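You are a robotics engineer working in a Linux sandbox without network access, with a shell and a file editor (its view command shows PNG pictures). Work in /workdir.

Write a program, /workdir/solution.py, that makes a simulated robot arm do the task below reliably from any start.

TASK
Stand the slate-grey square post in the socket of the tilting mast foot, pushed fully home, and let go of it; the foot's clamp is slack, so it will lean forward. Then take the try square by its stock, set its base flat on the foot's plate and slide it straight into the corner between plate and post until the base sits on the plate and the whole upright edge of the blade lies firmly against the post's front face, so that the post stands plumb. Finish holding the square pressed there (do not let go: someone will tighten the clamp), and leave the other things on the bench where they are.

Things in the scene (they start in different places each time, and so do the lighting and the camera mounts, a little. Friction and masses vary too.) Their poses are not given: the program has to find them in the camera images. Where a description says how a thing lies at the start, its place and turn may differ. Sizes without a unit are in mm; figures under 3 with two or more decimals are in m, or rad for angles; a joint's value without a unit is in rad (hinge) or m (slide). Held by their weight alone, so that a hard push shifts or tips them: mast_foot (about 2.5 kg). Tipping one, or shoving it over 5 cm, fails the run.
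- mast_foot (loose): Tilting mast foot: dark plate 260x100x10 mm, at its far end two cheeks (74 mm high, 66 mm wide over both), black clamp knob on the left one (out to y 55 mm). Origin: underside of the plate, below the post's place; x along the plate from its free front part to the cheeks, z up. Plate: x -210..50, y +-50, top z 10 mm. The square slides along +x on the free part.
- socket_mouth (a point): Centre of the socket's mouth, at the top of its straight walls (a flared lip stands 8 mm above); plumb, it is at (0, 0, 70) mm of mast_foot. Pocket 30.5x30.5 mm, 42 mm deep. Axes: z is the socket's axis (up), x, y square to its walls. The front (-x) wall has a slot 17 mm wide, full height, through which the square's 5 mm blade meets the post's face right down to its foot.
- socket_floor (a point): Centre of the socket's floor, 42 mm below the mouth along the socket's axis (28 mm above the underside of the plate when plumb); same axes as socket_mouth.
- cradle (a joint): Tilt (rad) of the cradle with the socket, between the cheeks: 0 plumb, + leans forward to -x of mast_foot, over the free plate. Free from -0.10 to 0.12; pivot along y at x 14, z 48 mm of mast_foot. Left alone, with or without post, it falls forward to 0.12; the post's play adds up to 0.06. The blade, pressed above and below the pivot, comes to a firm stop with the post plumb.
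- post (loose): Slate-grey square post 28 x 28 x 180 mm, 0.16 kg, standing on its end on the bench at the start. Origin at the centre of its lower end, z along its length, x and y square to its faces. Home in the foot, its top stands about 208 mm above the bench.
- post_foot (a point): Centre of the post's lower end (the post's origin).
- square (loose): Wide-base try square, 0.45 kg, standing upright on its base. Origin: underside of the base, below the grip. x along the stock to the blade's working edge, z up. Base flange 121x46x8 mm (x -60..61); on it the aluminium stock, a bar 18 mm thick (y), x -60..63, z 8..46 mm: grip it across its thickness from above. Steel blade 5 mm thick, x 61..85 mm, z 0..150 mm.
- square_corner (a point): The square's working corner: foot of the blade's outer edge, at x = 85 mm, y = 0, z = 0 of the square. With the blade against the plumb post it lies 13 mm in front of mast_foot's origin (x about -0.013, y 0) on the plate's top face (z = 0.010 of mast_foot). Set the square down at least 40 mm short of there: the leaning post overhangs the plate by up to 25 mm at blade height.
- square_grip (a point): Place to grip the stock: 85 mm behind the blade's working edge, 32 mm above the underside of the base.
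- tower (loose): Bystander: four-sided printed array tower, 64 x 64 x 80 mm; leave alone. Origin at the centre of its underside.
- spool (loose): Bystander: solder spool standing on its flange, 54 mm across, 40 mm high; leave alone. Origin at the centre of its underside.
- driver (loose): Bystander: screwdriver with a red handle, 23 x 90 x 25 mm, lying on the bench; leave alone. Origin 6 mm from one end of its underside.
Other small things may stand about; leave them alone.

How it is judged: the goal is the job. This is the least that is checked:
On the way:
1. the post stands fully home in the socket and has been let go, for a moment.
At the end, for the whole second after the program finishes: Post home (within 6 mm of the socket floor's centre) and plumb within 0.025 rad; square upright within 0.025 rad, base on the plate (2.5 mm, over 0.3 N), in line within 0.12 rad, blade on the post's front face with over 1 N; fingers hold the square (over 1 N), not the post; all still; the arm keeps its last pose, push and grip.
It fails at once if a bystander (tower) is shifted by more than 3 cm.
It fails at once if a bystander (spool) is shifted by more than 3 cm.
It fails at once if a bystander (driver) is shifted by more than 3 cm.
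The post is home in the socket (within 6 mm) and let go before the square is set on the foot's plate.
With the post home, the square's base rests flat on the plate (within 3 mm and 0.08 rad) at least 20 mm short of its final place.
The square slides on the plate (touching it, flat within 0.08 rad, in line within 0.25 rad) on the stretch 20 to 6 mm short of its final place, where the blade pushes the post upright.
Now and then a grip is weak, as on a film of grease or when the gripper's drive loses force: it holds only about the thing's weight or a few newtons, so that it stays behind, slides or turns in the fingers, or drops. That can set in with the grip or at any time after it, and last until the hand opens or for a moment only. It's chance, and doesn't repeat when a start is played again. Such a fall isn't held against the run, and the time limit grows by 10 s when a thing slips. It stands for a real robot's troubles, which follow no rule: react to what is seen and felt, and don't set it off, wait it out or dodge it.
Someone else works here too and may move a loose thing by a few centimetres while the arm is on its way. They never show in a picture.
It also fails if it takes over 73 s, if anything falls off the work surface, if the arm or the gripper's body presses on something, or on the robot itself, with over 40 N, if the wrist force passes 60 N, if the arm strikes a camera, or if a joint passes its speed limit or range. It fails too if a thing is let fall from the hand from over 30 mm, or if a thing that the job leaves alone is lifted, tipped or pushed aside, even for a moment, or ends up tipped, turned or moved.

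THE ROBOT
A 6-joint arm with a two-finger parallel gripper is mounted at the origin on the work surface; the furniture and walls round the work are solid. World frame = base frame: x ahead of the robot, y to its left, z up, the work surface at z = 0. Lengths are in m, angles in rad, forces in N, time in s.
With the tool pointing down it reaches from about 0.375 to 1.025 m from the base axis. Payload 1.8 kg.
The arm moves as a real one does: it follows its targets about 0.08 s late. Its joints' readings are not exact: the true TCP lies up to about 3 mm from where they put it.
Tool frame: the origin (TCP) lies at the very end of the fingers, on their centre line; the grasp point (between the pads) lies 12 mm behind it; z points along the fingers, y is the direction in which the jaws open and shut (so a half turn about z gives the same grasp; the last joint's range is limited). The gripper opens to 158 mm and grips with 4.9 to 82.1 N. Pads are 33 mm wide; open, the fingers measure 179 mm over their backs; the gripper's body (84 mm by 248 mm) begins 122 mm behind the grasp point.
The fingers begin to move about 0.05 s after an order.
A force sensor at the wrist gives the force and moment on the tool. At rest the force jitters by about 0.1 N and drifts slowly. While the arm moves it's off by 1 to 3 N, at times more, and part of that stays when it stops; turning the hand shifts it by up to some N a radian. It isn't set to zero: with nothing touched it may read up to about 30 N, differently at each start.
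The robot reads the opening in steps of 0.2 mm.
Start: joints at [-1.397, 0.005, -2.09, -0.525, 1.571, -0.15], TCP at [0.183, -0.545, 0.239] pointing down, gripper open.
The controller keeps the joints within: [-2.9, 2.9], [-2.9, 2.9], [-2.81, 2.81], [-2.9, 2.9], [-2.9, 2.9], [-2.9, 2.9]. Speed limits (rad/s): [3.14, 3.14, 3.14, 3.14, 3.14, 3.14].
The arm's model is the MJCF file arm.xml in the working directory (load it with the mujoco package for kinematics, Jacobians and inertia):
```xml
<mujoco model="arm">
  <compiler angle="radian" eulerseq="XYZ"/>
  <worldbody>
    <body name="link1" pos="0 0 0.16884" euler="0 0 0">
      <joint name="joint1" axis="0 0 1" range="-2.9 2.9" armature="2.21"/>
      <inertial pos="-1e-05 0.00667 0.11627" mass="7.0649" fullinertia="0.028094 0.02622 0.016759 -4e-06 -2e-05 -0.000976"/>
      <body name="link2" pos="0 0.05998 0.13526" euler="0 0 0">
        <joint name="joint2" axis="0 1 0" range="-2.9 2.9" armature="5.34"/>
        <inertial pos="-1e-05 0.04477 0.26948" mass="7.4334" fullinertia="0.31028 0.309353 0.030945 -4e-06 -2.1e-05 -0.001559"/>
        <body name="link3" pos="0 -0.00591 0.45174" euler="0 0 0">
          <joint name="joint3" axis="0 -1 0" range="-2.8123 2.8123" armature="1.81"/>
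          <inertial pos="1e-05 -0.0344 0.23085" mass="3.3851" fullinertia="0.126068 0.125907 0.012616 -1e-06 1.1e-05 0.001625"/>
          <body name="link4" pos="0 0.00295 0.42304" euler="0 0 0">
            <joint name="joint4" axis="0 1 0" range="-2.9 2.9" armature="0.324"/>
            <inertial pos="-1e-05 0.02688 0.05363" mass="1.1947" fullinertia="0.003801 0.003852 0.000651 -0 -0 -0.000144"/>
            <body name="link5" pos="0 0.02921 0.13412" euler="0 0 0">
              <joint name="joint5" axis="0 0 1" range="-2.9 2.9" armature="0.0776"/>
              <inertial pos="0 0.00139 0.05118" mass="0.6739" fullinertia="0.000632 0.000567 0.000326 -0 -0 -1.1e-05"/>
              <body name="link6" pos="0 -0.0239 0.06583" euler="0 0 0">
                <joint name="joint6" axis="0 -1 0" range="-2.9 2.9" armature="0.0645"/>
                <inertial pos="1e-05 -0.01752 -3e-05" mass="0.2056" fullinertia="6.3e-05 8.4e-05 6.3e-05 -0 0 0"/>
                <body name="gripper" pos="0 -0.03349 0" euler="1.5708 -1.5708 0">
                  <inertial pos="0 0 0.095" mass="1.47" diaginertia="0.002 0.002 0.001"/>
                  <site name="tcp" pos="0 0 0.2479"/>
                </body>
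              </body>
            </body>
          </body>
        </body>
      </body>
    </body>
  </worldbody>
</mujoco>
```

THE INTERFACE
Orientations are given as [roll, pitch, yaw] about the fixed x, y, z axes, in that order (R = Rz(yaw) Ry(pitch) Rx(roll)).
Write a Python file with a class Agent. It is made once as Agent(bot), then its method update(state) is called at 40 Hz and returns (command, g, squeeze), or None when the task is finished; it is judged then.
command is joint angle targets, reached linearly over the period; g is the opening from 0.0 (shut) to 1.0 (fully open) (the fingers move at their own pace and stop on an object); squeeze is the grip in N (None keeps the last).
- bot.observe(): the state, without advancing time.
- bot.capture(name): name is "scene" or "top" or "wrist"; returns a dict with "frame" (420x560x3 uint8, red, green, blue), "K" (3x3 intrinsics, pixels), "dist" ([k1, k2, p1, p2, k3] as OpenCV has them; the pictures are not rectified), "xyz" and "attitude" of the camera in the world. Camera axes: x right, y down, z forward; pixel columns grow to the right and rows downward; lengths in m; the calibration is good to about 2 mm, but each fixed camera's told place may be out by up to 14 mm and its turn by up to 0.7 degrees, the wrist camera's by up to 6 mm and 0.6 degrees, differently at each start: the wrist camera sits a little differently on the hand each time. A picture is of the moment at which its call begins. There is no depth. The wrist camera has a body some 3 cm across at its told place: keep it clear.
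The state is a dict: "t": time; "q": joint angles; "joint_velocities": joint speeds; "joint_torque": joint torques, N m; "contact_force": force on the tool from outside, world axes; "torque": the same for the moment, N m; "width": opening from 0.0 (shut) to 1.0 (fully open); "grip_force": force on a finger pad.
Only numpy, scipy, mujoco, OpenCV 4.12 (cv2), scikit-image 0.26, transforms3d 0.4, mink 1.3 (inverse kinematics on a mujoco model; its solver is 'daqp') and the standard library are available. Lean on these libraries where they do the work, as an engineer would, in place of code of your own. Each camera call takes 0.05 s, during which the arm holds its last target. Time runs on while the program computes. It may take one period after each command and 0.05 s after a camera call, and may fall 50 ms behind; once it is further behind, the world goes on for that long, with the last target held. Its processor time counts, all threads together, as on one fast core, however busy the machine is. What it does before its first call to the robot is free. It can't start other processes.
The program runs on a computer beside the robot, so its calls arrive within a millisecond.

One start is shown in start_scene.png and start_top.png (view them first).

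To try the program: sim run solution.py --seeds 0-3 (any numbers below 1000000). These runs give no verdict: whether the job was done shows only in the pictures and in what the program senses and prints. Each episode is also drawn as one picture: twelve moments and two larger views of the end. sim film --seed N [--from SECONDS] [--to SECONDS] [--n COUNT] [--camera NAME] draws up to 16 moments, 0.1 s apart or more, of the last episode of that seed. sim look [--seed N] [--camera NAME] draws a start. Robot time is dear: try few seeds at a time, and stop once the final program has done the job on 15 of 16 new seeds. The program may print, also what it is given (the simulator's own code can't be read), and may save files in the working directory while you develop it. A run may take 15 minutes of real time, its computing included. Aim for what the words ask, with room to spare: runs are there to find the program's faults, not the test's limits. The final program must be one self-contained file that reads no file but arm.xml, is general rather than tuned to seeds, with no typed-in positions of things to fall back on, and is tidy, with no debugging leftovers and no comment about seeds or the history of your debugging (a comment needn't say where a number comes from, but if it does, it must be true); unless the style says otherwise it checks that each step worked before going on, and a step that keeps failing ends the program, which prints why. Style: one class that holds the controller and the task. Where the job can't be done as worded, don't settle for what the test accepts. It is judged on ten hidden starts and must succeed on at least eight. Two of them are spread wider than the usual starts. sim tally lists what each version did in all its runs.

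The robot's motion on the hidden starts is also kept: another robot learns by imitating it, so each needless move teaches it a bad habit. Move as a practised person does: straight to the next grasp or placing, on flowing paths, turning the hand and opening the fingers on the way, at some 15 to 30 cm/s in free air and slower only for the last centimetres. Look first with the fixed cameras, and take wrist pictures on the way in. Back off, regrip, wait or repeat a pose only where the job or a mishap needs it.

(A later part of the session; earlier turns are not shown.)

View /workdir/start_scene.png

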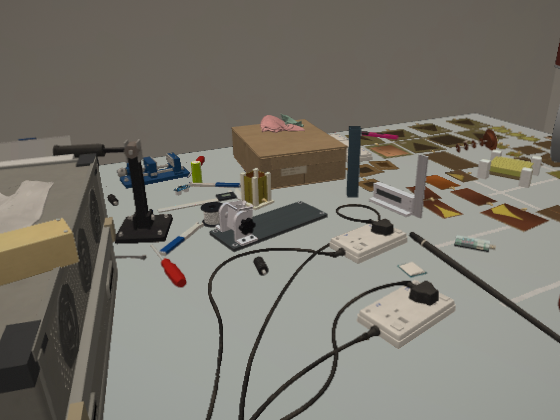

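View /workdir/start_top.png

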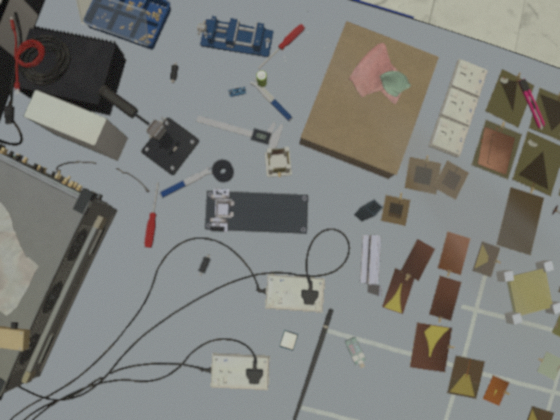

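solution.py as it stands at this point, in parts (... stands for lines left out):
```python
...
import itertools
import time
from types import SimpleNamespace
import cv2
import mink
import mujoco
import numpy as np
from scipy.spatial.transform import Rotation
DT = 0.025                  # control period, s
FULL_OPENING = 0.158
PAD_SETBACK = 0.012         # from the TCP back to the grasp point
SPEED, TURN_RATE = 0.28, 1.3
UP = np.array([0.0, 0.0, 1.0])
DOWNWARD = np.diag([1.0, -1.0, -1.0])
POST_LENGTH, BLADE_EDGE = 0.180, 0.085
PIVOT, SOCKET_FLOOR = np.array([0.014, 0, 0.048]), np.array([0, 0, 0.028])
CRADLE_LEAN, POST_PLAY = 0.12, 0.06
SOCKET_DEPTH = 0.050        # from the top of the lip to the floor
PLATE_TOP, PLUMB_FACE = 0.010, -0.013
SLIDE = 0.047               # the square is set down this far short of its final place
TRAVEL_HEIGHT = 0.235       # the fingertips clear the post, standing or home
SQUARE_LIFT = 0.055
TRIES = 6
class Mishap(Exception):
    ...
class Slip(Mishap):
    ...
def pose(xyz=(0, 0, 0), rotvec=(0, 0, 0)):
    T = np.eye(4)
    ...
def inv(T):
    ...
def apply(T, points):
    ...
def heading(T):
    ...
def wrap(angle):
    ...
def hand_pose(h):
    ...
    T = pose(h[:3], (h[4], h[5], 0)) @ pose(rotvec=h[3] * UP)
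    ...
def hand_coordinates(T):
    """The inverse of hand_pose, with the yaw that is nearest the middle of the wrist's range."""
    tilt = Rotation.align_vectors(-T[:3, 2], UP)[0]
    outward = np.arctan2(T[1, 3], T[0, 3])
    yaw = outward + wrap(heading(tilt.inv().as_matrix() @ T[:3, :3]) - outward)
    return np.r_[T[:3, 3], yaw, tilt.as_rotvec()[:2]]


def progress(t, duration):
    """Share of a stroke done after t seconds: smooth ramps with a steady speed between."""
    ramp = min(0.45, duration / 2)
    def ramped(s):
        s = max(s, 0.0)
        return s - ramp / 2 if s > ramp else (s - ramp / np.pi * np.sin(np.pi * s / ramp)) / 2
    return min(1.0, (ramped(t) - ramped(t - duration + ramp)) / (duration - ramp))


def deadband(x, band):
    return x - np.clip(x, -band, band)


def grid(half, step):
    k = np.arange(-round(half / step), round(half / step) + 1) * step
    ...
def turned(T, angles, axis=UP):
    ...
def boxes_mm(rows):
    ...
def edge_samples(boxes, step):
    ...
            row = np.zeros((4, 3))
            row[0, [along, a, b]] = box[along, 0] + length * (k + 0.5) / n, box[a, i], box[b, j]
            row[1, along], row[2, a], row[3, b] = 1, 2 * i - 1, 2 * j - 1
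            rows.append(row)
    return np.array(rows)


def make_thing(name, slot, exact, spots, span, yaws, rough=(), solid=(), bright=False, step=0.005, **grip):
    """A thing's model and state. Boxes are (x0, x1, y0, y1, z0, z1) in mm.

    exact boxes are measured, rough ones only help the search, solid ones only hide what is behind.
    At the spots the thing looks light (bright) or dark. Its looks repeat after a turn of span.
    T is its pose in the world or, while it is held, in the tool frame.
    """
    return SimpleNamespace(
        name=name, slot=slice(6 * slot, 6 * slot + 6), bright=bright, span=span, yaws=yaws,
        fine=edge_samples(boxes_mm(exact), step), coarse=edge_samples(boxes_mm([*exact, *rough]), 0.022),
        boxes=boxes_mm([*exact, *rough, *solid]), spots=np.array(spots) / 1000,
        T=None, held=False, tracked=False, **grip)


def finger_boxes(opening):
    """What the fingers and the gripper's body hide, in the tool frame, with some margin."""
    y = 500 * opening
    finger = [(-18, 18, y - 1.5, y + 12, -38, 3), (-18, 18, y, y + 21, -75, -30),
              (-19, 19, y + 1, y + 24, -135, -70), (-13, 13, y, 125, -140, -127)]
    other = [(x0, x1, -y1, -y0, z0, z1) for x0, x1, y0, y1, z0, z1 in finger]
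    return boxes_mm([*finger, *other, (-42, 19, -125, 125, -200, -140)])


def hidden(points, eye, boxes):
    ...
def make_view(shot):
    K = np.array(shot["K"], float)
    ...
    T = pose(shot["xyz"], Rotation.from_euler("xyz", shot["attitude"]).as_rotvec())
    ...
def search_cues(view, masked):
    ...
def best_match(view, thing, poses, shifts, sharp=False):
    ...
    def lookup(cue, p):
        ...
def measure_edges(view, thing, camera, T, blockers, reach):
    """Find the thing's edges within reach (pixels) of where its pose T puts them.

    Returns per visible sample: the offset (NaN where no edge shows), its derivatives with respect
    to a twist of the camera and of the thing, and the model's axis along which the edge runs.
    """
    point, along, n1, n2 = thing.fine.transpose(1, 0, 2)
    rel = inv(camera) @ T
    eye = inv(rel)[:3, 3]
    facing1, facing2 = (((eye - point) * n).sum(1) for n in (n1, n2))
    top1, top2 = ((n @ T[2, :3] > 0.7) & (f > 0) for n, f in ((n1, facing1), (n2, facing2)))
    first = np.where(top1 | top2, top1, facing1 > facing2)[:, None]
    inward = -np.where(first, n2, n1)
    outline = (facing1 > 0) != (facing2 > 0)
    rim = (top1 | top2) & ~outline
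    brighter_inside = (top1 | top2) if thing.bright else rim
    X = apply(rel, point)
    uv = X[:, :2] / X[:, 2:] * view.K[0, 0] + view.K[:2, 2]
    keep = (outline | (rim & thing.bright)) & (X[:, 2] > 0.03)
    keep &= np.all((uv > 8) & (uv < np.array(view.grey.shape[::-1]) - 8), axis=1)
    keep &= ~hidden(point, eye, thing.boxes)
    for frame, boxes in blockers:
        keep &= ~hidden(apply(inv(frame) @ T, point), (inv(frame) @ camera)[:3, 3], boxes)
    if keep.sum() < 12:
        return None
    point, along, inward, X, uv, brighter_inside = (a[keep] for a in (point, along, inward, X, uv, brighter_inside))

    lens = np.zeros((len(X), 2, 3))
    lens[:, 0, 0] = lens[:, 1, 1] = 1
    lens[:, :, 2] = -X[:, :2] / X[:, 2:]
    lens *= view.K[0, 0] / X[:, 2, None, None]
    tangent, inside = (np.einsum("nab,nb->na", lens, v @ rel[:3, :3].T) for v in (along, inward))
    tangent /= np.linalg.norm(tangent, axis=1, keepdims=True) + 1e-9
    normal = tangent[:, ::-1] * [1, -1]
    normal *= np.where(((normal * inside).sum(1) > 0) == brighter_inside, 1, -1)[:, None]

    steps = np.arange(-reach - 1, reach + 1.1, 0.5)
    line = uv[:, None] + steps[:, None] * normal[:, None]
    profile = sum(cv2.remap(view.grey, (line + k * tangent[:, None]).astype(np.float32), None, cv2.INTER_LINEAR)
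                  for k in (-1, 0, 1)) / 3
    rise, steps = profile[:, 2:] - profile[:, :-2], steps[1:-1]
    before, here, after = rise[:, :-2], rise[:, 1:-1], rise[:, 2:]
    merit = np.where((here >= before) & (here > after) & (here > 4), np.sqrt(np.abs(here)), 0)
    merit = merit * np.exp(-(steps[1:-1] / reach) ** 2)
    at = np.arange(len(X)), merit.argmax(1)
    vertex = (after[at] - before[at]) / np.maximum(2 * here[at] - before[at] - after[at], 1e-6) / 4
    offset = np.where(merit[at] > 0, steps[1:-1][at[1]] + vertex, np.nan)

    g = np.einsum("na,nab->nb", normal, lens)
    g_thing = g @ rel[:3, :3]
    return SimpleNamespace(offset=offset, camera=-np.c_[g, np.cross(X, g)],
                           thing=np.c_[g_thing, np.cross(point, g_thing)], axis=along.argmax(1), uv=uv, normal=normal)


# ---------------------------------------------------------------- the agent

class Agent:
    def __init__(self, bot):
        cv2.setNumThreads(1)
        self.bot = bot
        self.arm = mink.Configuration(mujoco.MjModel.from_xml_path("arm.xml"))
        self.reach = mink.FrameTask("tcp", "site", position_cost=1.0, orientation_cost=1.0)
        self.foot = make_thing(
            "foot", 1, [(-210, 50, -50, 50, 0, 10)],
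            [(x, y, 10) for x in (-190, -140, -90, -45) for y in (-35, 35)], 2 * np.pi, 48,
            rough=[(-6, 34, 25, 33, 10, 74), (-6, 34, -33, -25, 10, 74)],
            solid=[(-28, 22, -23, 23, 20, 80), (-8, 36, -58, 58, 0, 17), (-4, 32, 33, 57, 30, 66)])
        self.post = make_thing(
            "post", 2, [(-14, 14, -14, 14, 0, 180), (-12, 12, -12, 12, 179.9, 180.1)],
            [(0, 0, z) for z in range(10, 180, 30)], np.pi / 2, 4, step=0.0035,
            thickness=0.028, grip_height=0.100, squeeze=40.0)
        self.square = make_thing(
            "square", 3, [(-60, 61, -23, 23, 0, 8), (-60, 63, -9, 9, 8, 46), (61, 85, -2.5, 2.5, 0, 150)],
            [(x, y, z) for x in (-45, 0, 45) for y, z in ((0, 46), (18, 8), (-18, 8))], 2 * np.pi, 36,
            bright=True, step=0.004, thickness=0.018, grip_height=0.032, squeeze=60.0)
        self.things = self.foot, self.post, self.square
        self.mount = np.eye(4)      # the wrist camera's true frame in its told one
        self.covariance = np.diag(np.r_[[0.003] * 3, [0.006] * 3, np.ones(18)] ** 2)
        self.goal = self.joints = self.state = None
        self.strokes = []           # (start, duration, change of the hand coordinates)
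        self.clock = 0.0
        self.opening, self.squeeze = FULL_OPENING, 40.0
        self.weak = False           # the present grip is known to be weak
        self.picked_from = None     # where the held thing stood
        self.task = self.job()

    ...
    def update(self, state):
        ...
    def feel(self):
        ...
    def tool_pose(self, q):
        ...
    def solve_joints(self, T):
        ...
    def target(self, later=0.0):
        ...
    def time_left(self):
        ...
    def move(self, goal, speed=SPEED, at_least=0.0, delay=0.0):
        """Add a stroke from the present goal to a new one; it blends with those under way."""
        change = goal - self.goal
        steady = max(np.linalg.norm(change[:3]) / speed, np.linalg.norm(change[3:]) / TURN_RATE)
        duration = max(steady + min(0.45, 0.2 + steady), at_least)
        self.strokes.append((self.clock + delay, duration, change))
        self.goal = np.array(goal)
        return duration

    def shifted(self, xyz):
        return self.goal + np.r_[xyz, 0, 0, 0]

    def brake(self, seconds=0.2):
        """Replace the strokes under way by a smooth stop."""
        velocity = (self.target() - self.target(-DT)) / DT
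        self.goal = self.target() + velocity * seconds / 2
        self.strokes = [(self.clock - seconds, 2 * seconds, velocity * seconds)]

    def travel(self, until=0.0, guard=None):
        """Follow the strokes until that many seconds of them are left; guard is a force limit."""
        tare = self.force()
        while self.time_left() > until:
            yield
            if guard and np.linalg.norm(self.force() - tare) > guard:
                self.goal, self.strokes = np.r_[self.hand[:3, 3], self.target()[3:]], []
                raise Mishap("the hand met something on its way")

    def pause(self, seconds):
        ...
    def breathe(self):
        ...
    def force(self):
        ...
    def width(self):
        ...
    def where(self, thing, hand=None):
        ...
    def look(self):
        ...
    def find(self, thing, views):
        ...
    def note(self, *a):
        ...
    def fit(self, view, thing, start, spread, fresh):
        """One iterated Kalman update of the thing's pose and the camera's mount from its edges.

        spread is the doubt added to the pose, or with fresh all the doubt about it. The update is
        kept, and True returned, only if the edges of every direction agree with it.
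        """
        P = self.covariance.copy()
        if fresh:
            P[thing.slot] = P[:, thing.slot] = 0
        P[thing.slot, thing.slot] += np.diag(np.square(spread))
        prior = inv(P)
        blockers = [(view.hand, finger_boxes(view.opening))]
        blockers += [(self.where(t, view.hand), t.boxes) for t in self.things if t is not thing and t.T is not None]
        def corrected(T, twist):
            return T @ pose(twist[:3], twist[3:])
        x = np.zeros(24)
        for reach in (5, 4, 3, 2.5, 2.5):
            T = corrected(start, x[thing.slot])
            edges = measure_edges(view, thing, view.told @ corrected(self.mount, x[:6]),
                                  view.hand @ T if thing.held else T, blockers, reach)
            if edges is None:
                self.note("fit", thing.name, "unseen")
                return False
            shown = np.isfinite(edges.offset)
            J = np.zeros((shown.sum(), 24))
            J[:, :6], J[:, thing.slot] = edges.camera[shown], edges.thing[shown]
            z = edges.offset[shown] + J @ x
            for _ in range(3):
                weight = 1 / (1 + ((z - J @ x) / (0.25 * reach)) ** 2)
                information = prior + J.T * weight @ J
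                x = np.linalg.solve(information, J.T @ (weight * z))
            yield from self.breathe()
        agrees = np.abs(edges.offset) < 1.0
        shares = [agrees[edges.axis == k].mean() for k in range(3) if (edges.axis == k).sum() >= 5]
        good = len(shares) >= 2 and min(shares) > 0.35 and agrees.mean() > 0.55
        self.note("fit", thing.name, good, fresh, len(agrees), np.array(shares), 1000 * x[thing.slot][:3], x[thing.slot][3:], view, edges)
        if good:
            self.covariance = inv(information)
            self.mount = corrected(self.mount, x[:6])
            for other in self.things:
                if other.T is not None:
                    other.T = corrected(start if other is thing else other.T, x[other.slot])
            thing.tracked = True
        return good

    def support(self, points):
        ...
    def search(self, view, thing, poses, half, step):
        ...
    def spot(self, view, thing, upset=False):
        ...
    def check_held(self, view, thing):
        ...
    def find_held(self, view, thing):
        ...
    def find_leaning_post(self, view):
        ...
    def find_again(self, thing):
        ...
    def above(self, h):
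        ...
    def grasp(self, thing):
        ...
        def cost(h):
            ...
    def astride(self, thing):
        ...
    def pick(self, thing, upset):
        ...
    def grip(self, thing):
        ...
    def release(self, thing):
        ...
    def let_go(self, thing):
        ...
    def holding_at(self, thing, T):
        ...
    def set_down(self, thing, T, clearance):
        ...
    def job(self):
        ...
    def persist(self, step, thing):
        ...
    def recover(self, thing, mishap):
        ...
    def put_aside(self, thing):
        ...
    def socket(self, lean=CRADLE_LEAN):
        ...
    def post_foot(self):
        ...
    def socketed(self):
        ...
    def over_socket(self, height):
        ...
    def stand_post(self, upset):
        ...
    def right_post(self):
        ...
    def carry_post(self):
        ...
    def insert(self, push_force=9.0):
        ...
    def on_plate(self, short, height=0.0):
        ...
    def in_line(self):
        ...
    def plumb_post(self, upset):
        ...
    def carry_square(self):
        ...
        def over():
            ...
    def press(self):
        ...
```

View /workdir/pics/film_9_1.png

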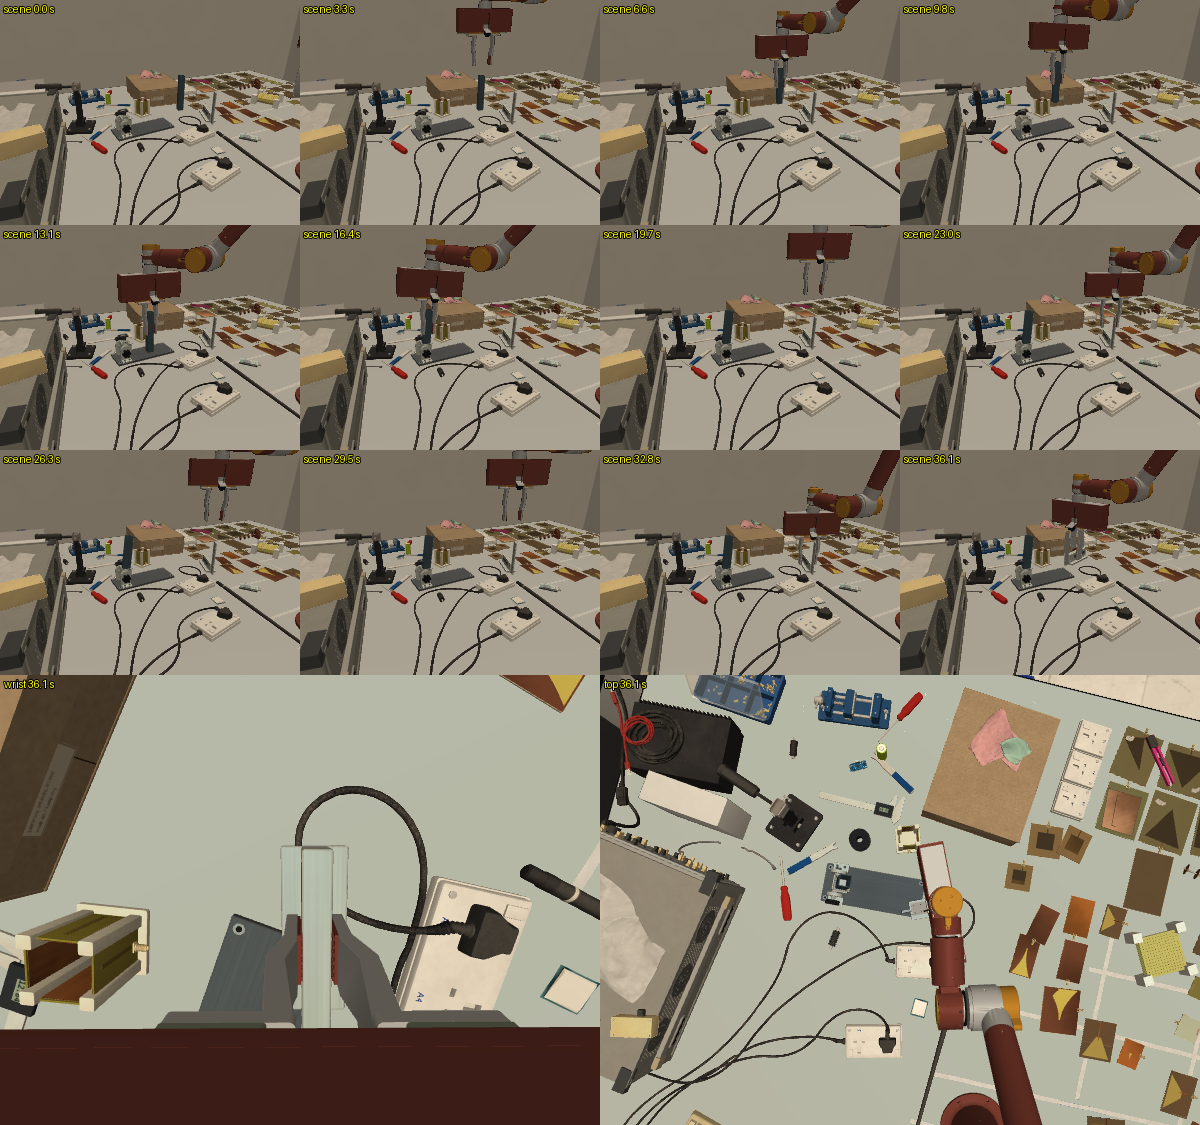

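```bash
cd /workdir; cat > dev/z.py <<'E'
import sys,pickle,cv2,numpy as np
out=[]
for a in sys.argv[1:]:
    s,i,x,y=map(int,a.split(','));P,L,N,M=pickle.load(open(f'runs/s{s}.pkl','rb'));d=P[i][2];f=4
    im=cv2.undistort(d['frame'],np.array(d['K']),np.array(d['dist']))[y:y+150,x:x+150,::-1]
    im=cv2.resize(im,None,fx=f,fy=f,interpolation=cv2.INTER_CUBIC);im=(255*(im/255)**.75).astype(np.uint8)
    for e in {t.split()[1]:e for _,t,e in reversed(N) if e and e[0]==i}.values():
        for (u,v),o in zip(e[1],e[3]): cv2.circle(im,(int((u-x+.5)*f),int((v-y+.5)*f)),1,(0,255,0) if abs(o)<1 else (0,0,255),-1)
    out.append(im)
while len(out)%3: out.append(out[0]*0)
cv2.imwrite('v.png',np.vstack([np.hstack(out[i:i+3]) for i in range(0,len(out),3)]))
E
python -c "
import pickle
P=pickle.load(open('runs/s1.pkl','rb'))[0];print([(i,round(p[1],2)) for i,p in enumerate(P)])"; python dev/z.py 0,4,240,190 1,4,240,190 0,13,240,90 1,15,220,130 1,16,220,130 1,17,230,130
cat > dev/m2.py <<'E'
import sys,pickle,glob;sys.path.insert(0,'.')
from solution import *
def run(g):
    try:
        while 1: next(g)
    except StopIteration as e: return e.value
P,L=pickle.load(open(sorted(glob.glob('caps/s_*'))[2],'rb'));a=Agent(None);a.tick_began=0
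V=[make_view(p) for p in P[:2]]
for t in a.things: run(a.find(t,V))
rows=[]
for k in (4,5,7,8,9,6,5,7,8,9):
    p=P[k];v=make_view(p);v.hand=a.tool_pose(p['st']['q']);v.opening=p['st']['width']*.158
    run(a.spot(v,a.foot));r=[]
    for z,x0 in ((.0105,-.22),(.0105,-.04),(.014,-.04),(.018,-.04)):
        X,Y=np.meshgrid(x0+np.arange(400)/4000,-.065+np.arange(520)/4000)
        q=apply(inv(v.told@a.mount)@a.foot.T,np.dstack([X,Y,X*0+z]))@v.K.T
        im=cv2.remap(v.image,(q[...,:2]/q[...,2:]).astype(np.float32),None,cv2.INTER_CUBIC).clip(0,255).astype(np.uint8)[:,:,::-1].copy()
        im[20::40,::4]=(0,0,255);im[::4,::40]=(0,0,255);r.append(im)
    rows.append(np.hstack(r))
cv2.imwrite('v2.png',np.vstack([rows[-4],rows[-3],rows[-2]]))
E
python dev/m2.py
```

View /workdir/v.png

View /workdir/v2.png

```text
[(0, 0.0), (1, 0.0), (2, 3.38), (3, 4.3), (4, 5.72), (5, 5.83), (6, 7.55), (7, 8.88), (8, 9.88), (9, 10.03), (10, 12.25), (11, 13.5), (12, 14.32), (13, 17.8), (14, 18.88), (15, 19.48), (16, 20.57), (17, 22.25), (18, 24.45), (19, 25.55), (20, 26.0), (21, 26.4), (22, 27.57), (23, 28.07), (24, 30.15), (25, 31.32), (26, 32.45), (27, 33.77), (28, 34.55)]
```

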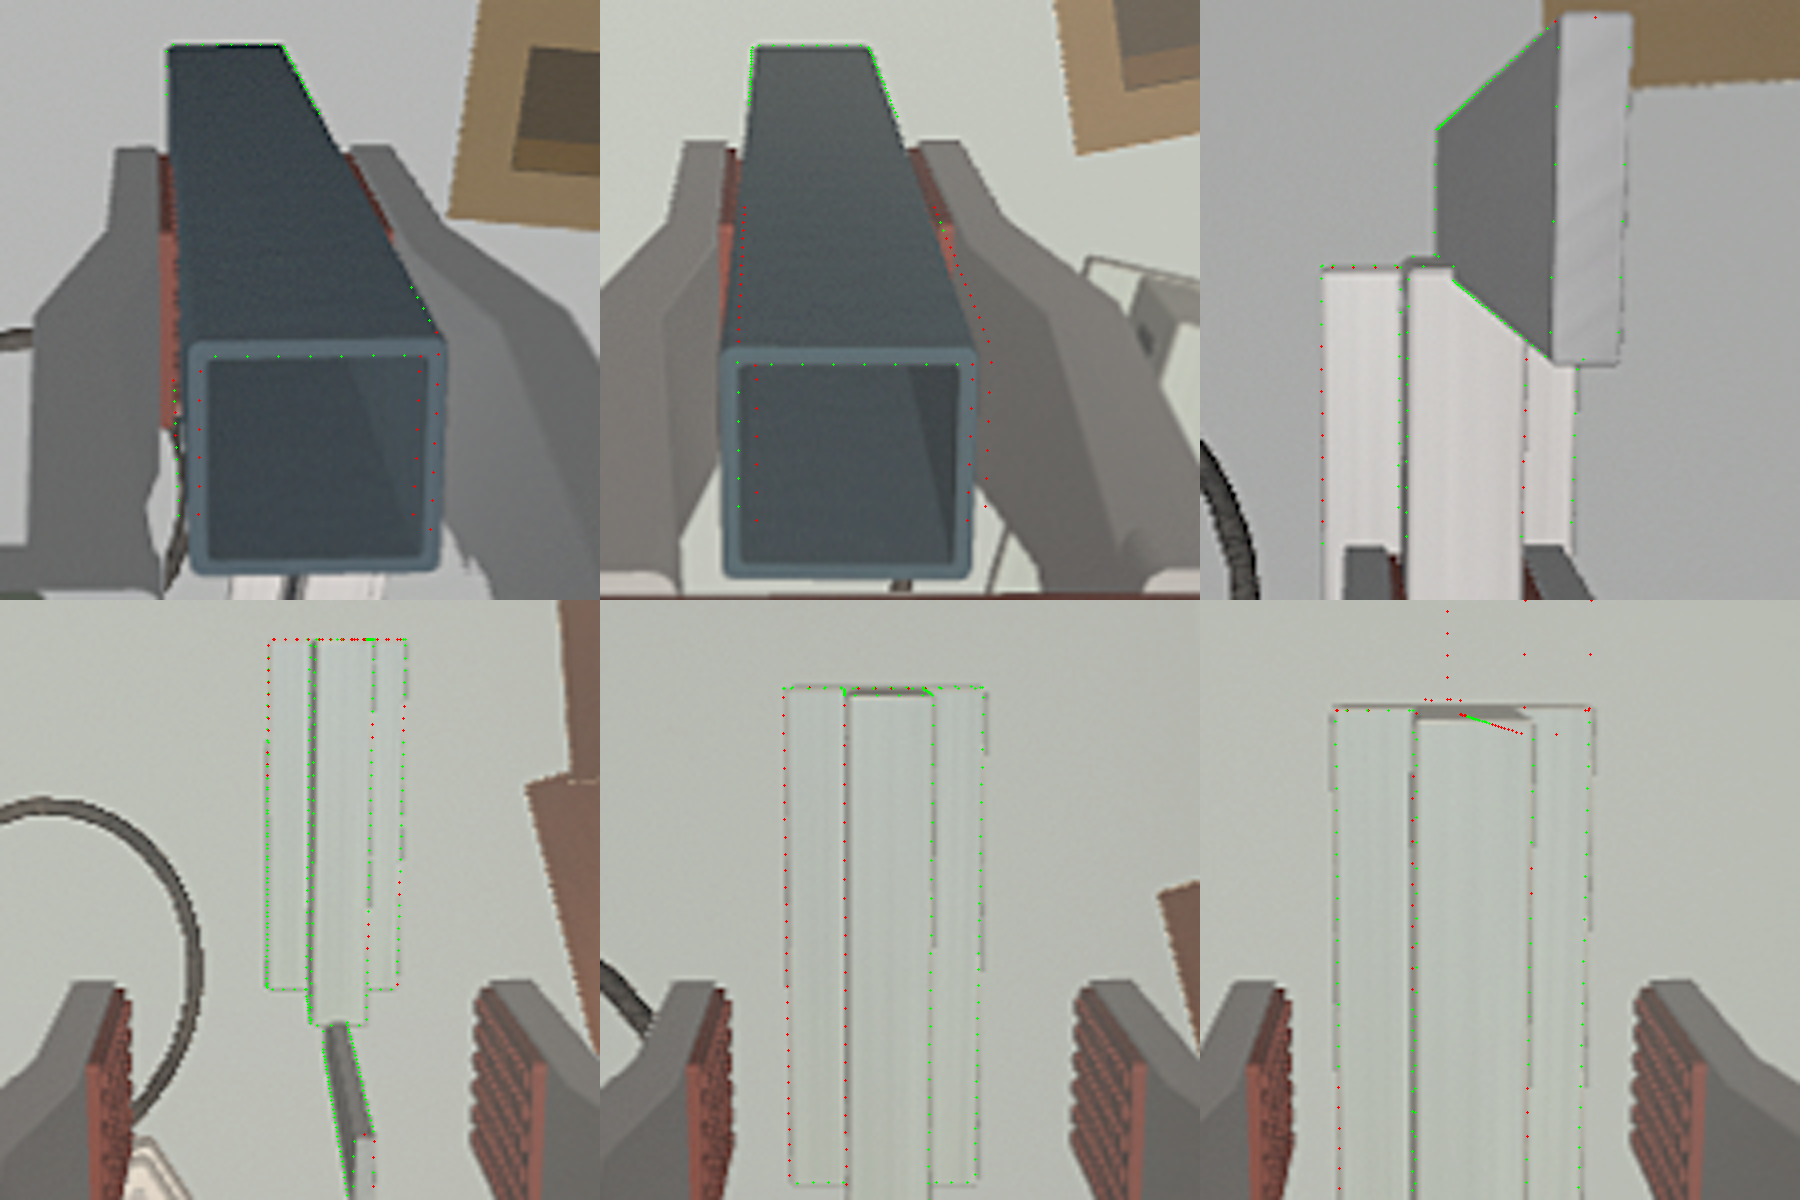

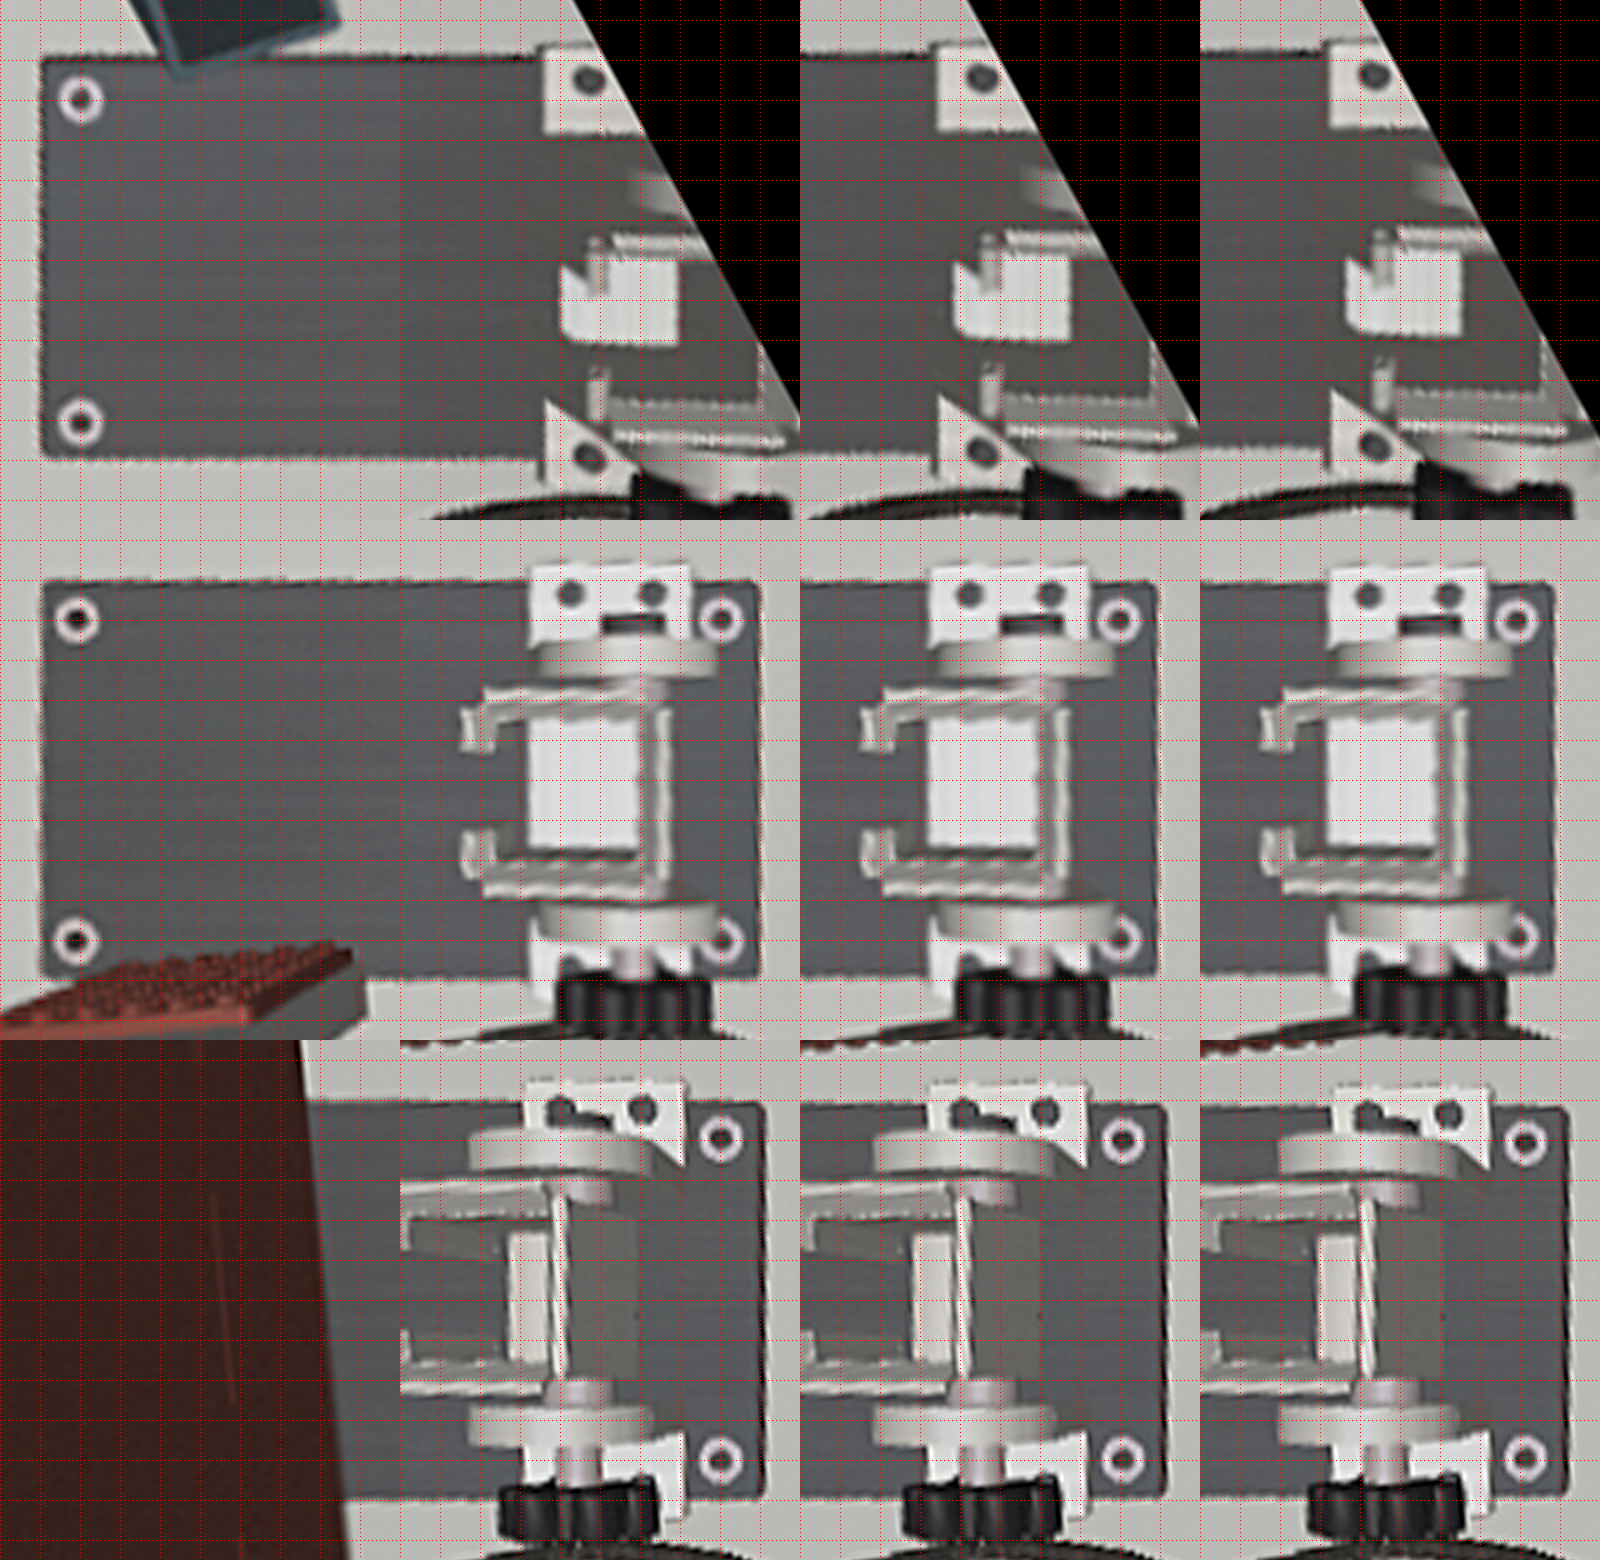

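```bash
cd /workdir; cat > dev/ed.py <<'E'
s=open('solution.py').read()
def rep(a,b):
    global s
    assert s.count(a)==1,(s.count(a),a)
    s=s.replace(a,b)
def between(a,b,new):
    global s
    assert s.count(a)==1,a
    i=s.index(a);j=s.index(b,i) if b else len(s)
    s=s[:i]+new+s[j:]
def save(): open('solution.py','w').write(s)
E
cat > dev/e1.py <<'E'
import sys;sys.path.insert(0,'dev')
from ed import *
between("def progress(","def deadband",'''def progress(t, duration):
    """Share of a stroke done after t seconds: a smooth start, steady speed, and a longer smooth stop."""
    def ramped(s, ramp):
        s = max(s, 0.0)
        return s - ramp / 2 if s > ramp else (s - ramp / np.pi * np.sin(np.pi * s / ramp)) / 2
    start, stop = min(0.4, 0.4 * duration), min(0.8, 0.6 * duration)
    return min(1.0, (ramped(t, start) - ramped(t - duration + stop, stop)) / (duration - (start + stop) / 2))


''')
rep("duration = max(steady + min(0.45, 0.2 + steady), at_least)","duration = max(steady + min(0.6, 0.2 + 0.7 * steady), at_least)")
between("    def brake(","    def travel",'''    def brake(self, seconds=0.24):
        """Replace the strokes under way by the last part of one that stops smoothly."""
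        velocity = (self.target() - self.target(-DT)) / DT
        duration = seconds / 0.6
        self.goal = self.target() + velocity * seconds / 2
        self.strokes = [(self.clock + seconds - duration, duration, velocity * duration / 2)]

''')
between("def make_thing(","def finger_boxes",'''def make_thing(name, slot, exact, step, spots, span, yaws, rough=(), solid=(), marks=(), bright=False, **grip):
    """A thing's model and state. Boxes are (x0, x1, y0, y1, z0, z1) in mm.

    exact boxes are measured every step metres, rough ones only help the search, and solid ones only
    hide what is behind them. marks are boxes of which only the top face's edges are measured; they
    stand out light on the foot and dark on the post. At the spots the thing looks light if it is
    bright, else dark. Its looks repeat after a turn of span, which the search divides into yaws.
    T is its pose in the world or, while it is held, in the tool frame.
    """
    edges = edge_samples(boxes_mm(exact), step)
    marked = edge_samples(boxes_mm(marks), step).reshape(-1, 4, 3)
    marked = marked[marked[:, 2:, 2].max(1) > 0]
    return SimpleNamespace(
        name=name, slot=slice(6 * slot, 6 * slot + 6), bright=bright, span=span, yaws=yaws,
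        fine=np.concatenate([edges, marked]), marked=np.arange(len(edges) + len(marked)) >= len(edges),
        coarse=edge_samples(boxes_mm([*exact, *rough]), 0.022), boxes=boxes_mm([*exact, *rough, *solid]),
        spots=np.array(spots) / 1000, T=None, held=False, tracked=False, **grip)


''')
rep('''marks=(), bright=False, **grip):''','''marks=(), mark_sign=0,
               bright=False, **grip):''')
rep('''they
    stand out light on the foot and dark on the post. At the spots''','''they
    stand out light (mark_sign 1) or dark (-1). At the spots''')
rep("marked=np.arange(len(edges) + len(marked)) >= len(edges),","mark=np.r_[np.zeros(len(edges)), np.full(len(marked), mark_sign)],")
between('''    top1, top2 = (''','''    X = apply(rel, point)''','''    marked = thing.mark != 0
    top1, top2 = ((np.where(marked, n[:, 2], n @ T[2, :3]) > 0.7) & (f > 0) for n, f in ((n1, facing1), (n2, facing2)))
    top = top1 | top2
    inward = -np.where(np.where(top, top1, facing1 > facing2)[:, None], n2, n1)
    outline = (facing1 > 0) != (facing2 > 0)
    brighter_inside = np.where(marked, thing.mark > 0, top & thing.bright)
''')
rep("keep = (outline | (rim & thing.bright)) & (X[:, 2] > 0.03)","keep = np.where(marked, top, outline | (top & thing.bright)) & (X[:, 2] > 0.03)")
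rep("axis=along.argmax(1), uv=uv, normal=normal)","axis=along.argmax(1), rise=rise, uv=uv, normal=normal, point=point, inward=inward, bi=brighter_inside)")
rep("(here > 4)","(here > 3)")
between("        self.foot = make_thing(","        self.things =",'''        self.foot = make_thing(
            "foot", 1, [(-210, 50, -50, 50, 0, 10)], 0.008,
            [(x, y, 10) for x in (-190, -140, -90, -45) for y in (-35, 35)], 2 * np.pi, 48,
            rough=[(-8, 35, 25, 33, 10, 74), (-8, 35, -33, -25, 10, 74)],                   # cheeks
            solid=[(-30, 20, -24, 24, 20, 81), (-9, 33, -54, 54, 0, 17), (-6, 34, 33, 57, 28, 68)],
            marks=[(-8, 32, 33, 53, 10, 17), (-8, 32, -53, -33, 10, 17)]                    # the cheeks' lugs
            + [(x - 5.7, x + 5.7, y - 5.7, y + 5.7, 10, 10.5) for x in (-200, 40) for y in (-40, 40)],  # washers
            mark_sign=1)
        self.post = make_thing(
            "post", 2, [(-14, 14, -14, 14, 0, 180)], 0.0035, [(0, 0, z) for z in range(10, 180, 30)], np.pi / 2, 4,
            marks=[(-12, 12, -12, 12, 179, 180)], mark_sign=-1,                             # the tube's bore
            thickness=0.028, grip_height=0.100, squeeze=40.0)
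        self.square = make_thing(
            "square", 3, [(-60, 61, -23, 23, 0, 8), (-60, 63, -9, 9, 8, 46), (61, 85, -2.5, 2.5, 0, 150)], 0.004,
            [(x, y, z) for x in (-45, 0, 45) for y, z in ((0, 46), (18, 8), (-18, 8))], 2 * np.pi, 36,
            bright=True, thickness=0.018, grip_height=0.032, squeeze=60.0)
''')
rep("# ---------------------------------------------------------------- the agent",'''def likeliest_shift(edges, covariance):
    """The twists of camera and thing that put the most samples on edges, found by random search."""
    J = np.c_[edges.camera, edges.thing] @ np.linalg.cholesky(covariance)
    evidence = cv2.GaussianBlur(np.clip(edges.rise / 15, 0, 1), (7, 1), 1.5)
    evidence[:, [0, -1]] = 0
    _, pixels, directions = np.linalg.svd(J / np.sqrt(len(J)), full_matrices=False)
    rng, best = np.random.default_rng(0), np.zeros(12)
    for size in (8.0, 3.0, 1.2):
        trials = best + (rng.normal(size=(600, 12)) * np.minimum(1.3, size / (pixels + 1e-9)) * (pixels > 0.3)) @ directions
        trials[0] = best
        at = np.clip(np.rint(2 * trials @ J.T).astype(int) + evidence.shape[1] // 2, 0, evidence.shape[1] - 1)
        score = evidence[np.arange(len(J)), at].mean(1) - 0.005 * (trials ** 2).sum(1)
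        best = trials[score.argmax()]
    return np.linalg.cholesky(covariance) @ best


# ---------------------------------------------------------------- the agent''')
rep("for reach in (5, 4, 3, 2.5, 2.5):","for reach in (14, 3.5, 2.5, 2.5):")
rep('''            shown = np.isfinite(edges.offset)
''','''            if reach > 10:
                both = np.r_[:6, thing.slot]
                x[both] = likeliest_shift(edges, P[np.ix_(both, both)])
                continue
            shown = np.isfinite(edges.offset)
''')
rep("agrees = np.abs(edges.offset) < 1.0","agrees = np.abs(edges.offset) < 1.2")
rep("(edges.axis == k).sum() >= 5]","(edges.axis == k).sum() >= 4]")
save()
E
python dev/e1.py
cat > dev/m3.py <<'E'
import sys,pickle,glob;sys.path.insert(0,'.')
from solution import *
from collections import defaultdict
def run(g):
    try:
        while 1: next(g)
    except StopIteration as e: return e.value
class A(Agent):
    def note(s,*a):
        if a[0]=='fit' and len(a)>5: s.last=a
acc=defaultdict(list)
def stats(a,t):
    _,n,good,fresh,N,sh,dx,dr,v,e=a.last;print(n,good,N,sh.round(2),(t.T[:3,3]*1000).round(1))
    if not good: return
    g=(e.thing[:,:3]*-e.inward).sum(1)
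    for p,o,gg,ax,inw in zip(e.point,e.offset,g,e.axis,e.inward):
        if abs(o)<2 and abs(gg)>500: acc[(n,ax,*[int(round(c*1000)) if k!=ax else 0 for k,c in enumerate(p)],*inw.astype(int).tolist())].append(o/gg*1000)
for f in sorted(glob.glob('caps/s_*')):
    P,L=pickle.load(open(f,'rb'));a=A(None);a.tick_began=0
    V=[make_view(p) for p in P[:2]]
    for t in a.things: run(a.find(t,V))
    for k,ts in ((4,'fs'),(5,'f'),(7,'f'),(8,'f'),(9,'f'),(6,'fs'),(5,'s'),(4,'s')):
        p=P[k];v=make_view(p);v.hand=a.tool_pose(p['st']['q']);v.opening=p['st']['width']*.158
        for c in ts:
            t=dict(f=a.foot,s=a.square)[c];run(a.spot(v,t));stats(a,t)
for k in sorted(acc):
    if len(acc[k])>15: print(*k,len(acc[k]),round(np.median(acc[k]),2))
E
python dev/m3.py
```

```text
foot True 82 [1. 1.] [6.094e+02 2.966e+02 2.000e-01]
square True 210 [1. 1. 1.] [531.  -55.   -1.8]
foot True 81 [1.   0.84] [614.1 293.3   1.2]
foot True 86 [1. 1.] [615.  293.3   1.9]
foot True 61 [1. 1.] [614.9 292.6   1.9]
foot True 103 [1.   0.97] [614.1 292.8   2.2]
foot True 100 [0.99 1.  ] [614.2 293.4   2.3]
square True 232 [1.   0.83 0.83] [534.8 -56.6  -1.5]
square True 244 [0.98 0.93 1.  ] [534.9 -55.9  -1.7]
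square True 210 [1. 1. 1.] [535.  -55.3  -2.4]
foot True 74 [1. 1.] [6.242e+02 3.346e+02 1.000e-01]
square True 309 [0.97 0.96 1.  ] [518.2 -67.6  -1.8]
foot True 71 [1. 1.] [626.9 328.    1. ]
foot True 98 [1. 1.] [627.  327.7   1.6]
foot True 60 [0.97 1.  ] [627.2 327.5   1.7]
foot True 99 [0.96 1.  ] [627.4 327.    1.8]
foot True 81 [1. 1.] [627.2 327.1   1.8]
square False 172 [1.   0.3  0.77] [521.2 -73.   -2. ]
square True 151 [0.98 0.78 1.  ] [520.7 -74.6  -1.8]
square True 309 [0.97 0.91 1.  ] [521.5 -73.7  -2.3]
foot True 79 [1. 1.] [6.104e+02 3.062e+02 3.000e-01]
square True 262 [0.99 0.97 1.  ] [484.5 -52.8  -1. ]
foot True 78 [0.93 1.  ] [611.5 304.    0.8]
foot True 90 [1. 1.] [611.8 304.    1.3]
foot True 65 [1. 1.] [611.8 303.5   1.3]
foot True 101 [0.97 0.97] [611.2 303.2   1.4]
foot True 94 [1. 1.] [611.3 303.7   1.3]
square True 143 [0.98 0.86 1.  ] [483.6 -55.3  -0.5]
square True 191 [0.95 0.94 1.  ] [483.4 -54.5  -0.9]
square True 262 [0.99 0.97 1.  ] [484.3 -54.3  -1.2]
foot True 85 [1.   0.85] [595.3 297.4  -0.7]
square True 310 [0.94 0.95 1.  ] [511.1 -63.3  -1.3]
foot True 84 [1.   0.84] [600.8 295.   -0. ]
foot True 84 [1. 1.] [600.4 294.9   0.9]
foot True 61 [1. 1.] [599.5 294.3   1. ]
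foot True 100 [1.   0.94] [598.8 295.1   1.7]
foot True 99 [0.97 1.  ] [598.9 296.3   1.5]
square True 180 [1.   0.9  0.95] [515.2 -64.6  -1.2]
square True 208 [1.   0.93 1.  ] [515.  -64.6  -1. ]
square True 310 [0.94 0.95 1.  ] [515.4 -63.7  -1.6]
foot 0 0 -53 17 0 1 0 88 0.24
foot 0 0 -50 10 0 1 0 275 0.01
foot 0 0 -46 10 0 1 0 34 -0.21
foot 0 0 -34 10 0 -1 0 32 -0.31
foot 0 0 -33 17 0 -1 0 54 0.08
foot 0 0 34 10 0 1 0 25 -0.58
foot 0 0 46 10 0 -1 0 22 0.21
foot 0 0 50 10 0 -1 0 521 -0.02
foot 1 -210 0 10 1 0 0 162 0.04
foot 1 -206 0 10 1 0 0 39 0.24
foot 1 -194 0 10 -1 0 0 38 -0.7
foot 1 -8 0 17 1 0 0 68 -0.31
foot 1 32 0 17 -1 0 0 36 -0.07
foot 1 34 0 10 1 0 0 16 -0.46
foot 1 46 0 10 -1 0 0 24 -0.03
foot 1 50 0 10 -1 0 0 116 0.01
square 0 0 -23 8 0 1 0 313 -0.61
square 0 0 -9 46 0 1 0 374 -0.73
square 0 0 -2 150 0 1 0 59 -0.22
square 0 0 2 150 0 -1 0 54 -0.34
square 0 0 9 46 0 -1 0 413 -0.73
square 0 0 23 8 0 -1 0 379 -0.37
square 1 -60 0 8 1 0 0 67 -0.14
square 1 -60 0 46 1 0 0 37 0.18
square 1 61 0 8 -1 0 0 82 -0.66
square 1 63 0 46 -1 0 0 32 -0.63
square 2 -60 -9 0 1 0 0 30 0.16
square 2 -60 9 0 1 0 0 20 0.14
square 2 61 -2 0 0 1 0 52 -0.02
square 2 61 2 0 0 -1 0 104 -0.11
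square 2 61 2 0 1 0 0 102 -0.08
square 2 63 -9 0 0 1 0 20 0.19
square 2 63 9 0 -1 0 0 28 -0.04
square 2 63 9 0 0 -1 0 20 -0.96
square 2 85 2 0 -1 0 0 120 0.05
```

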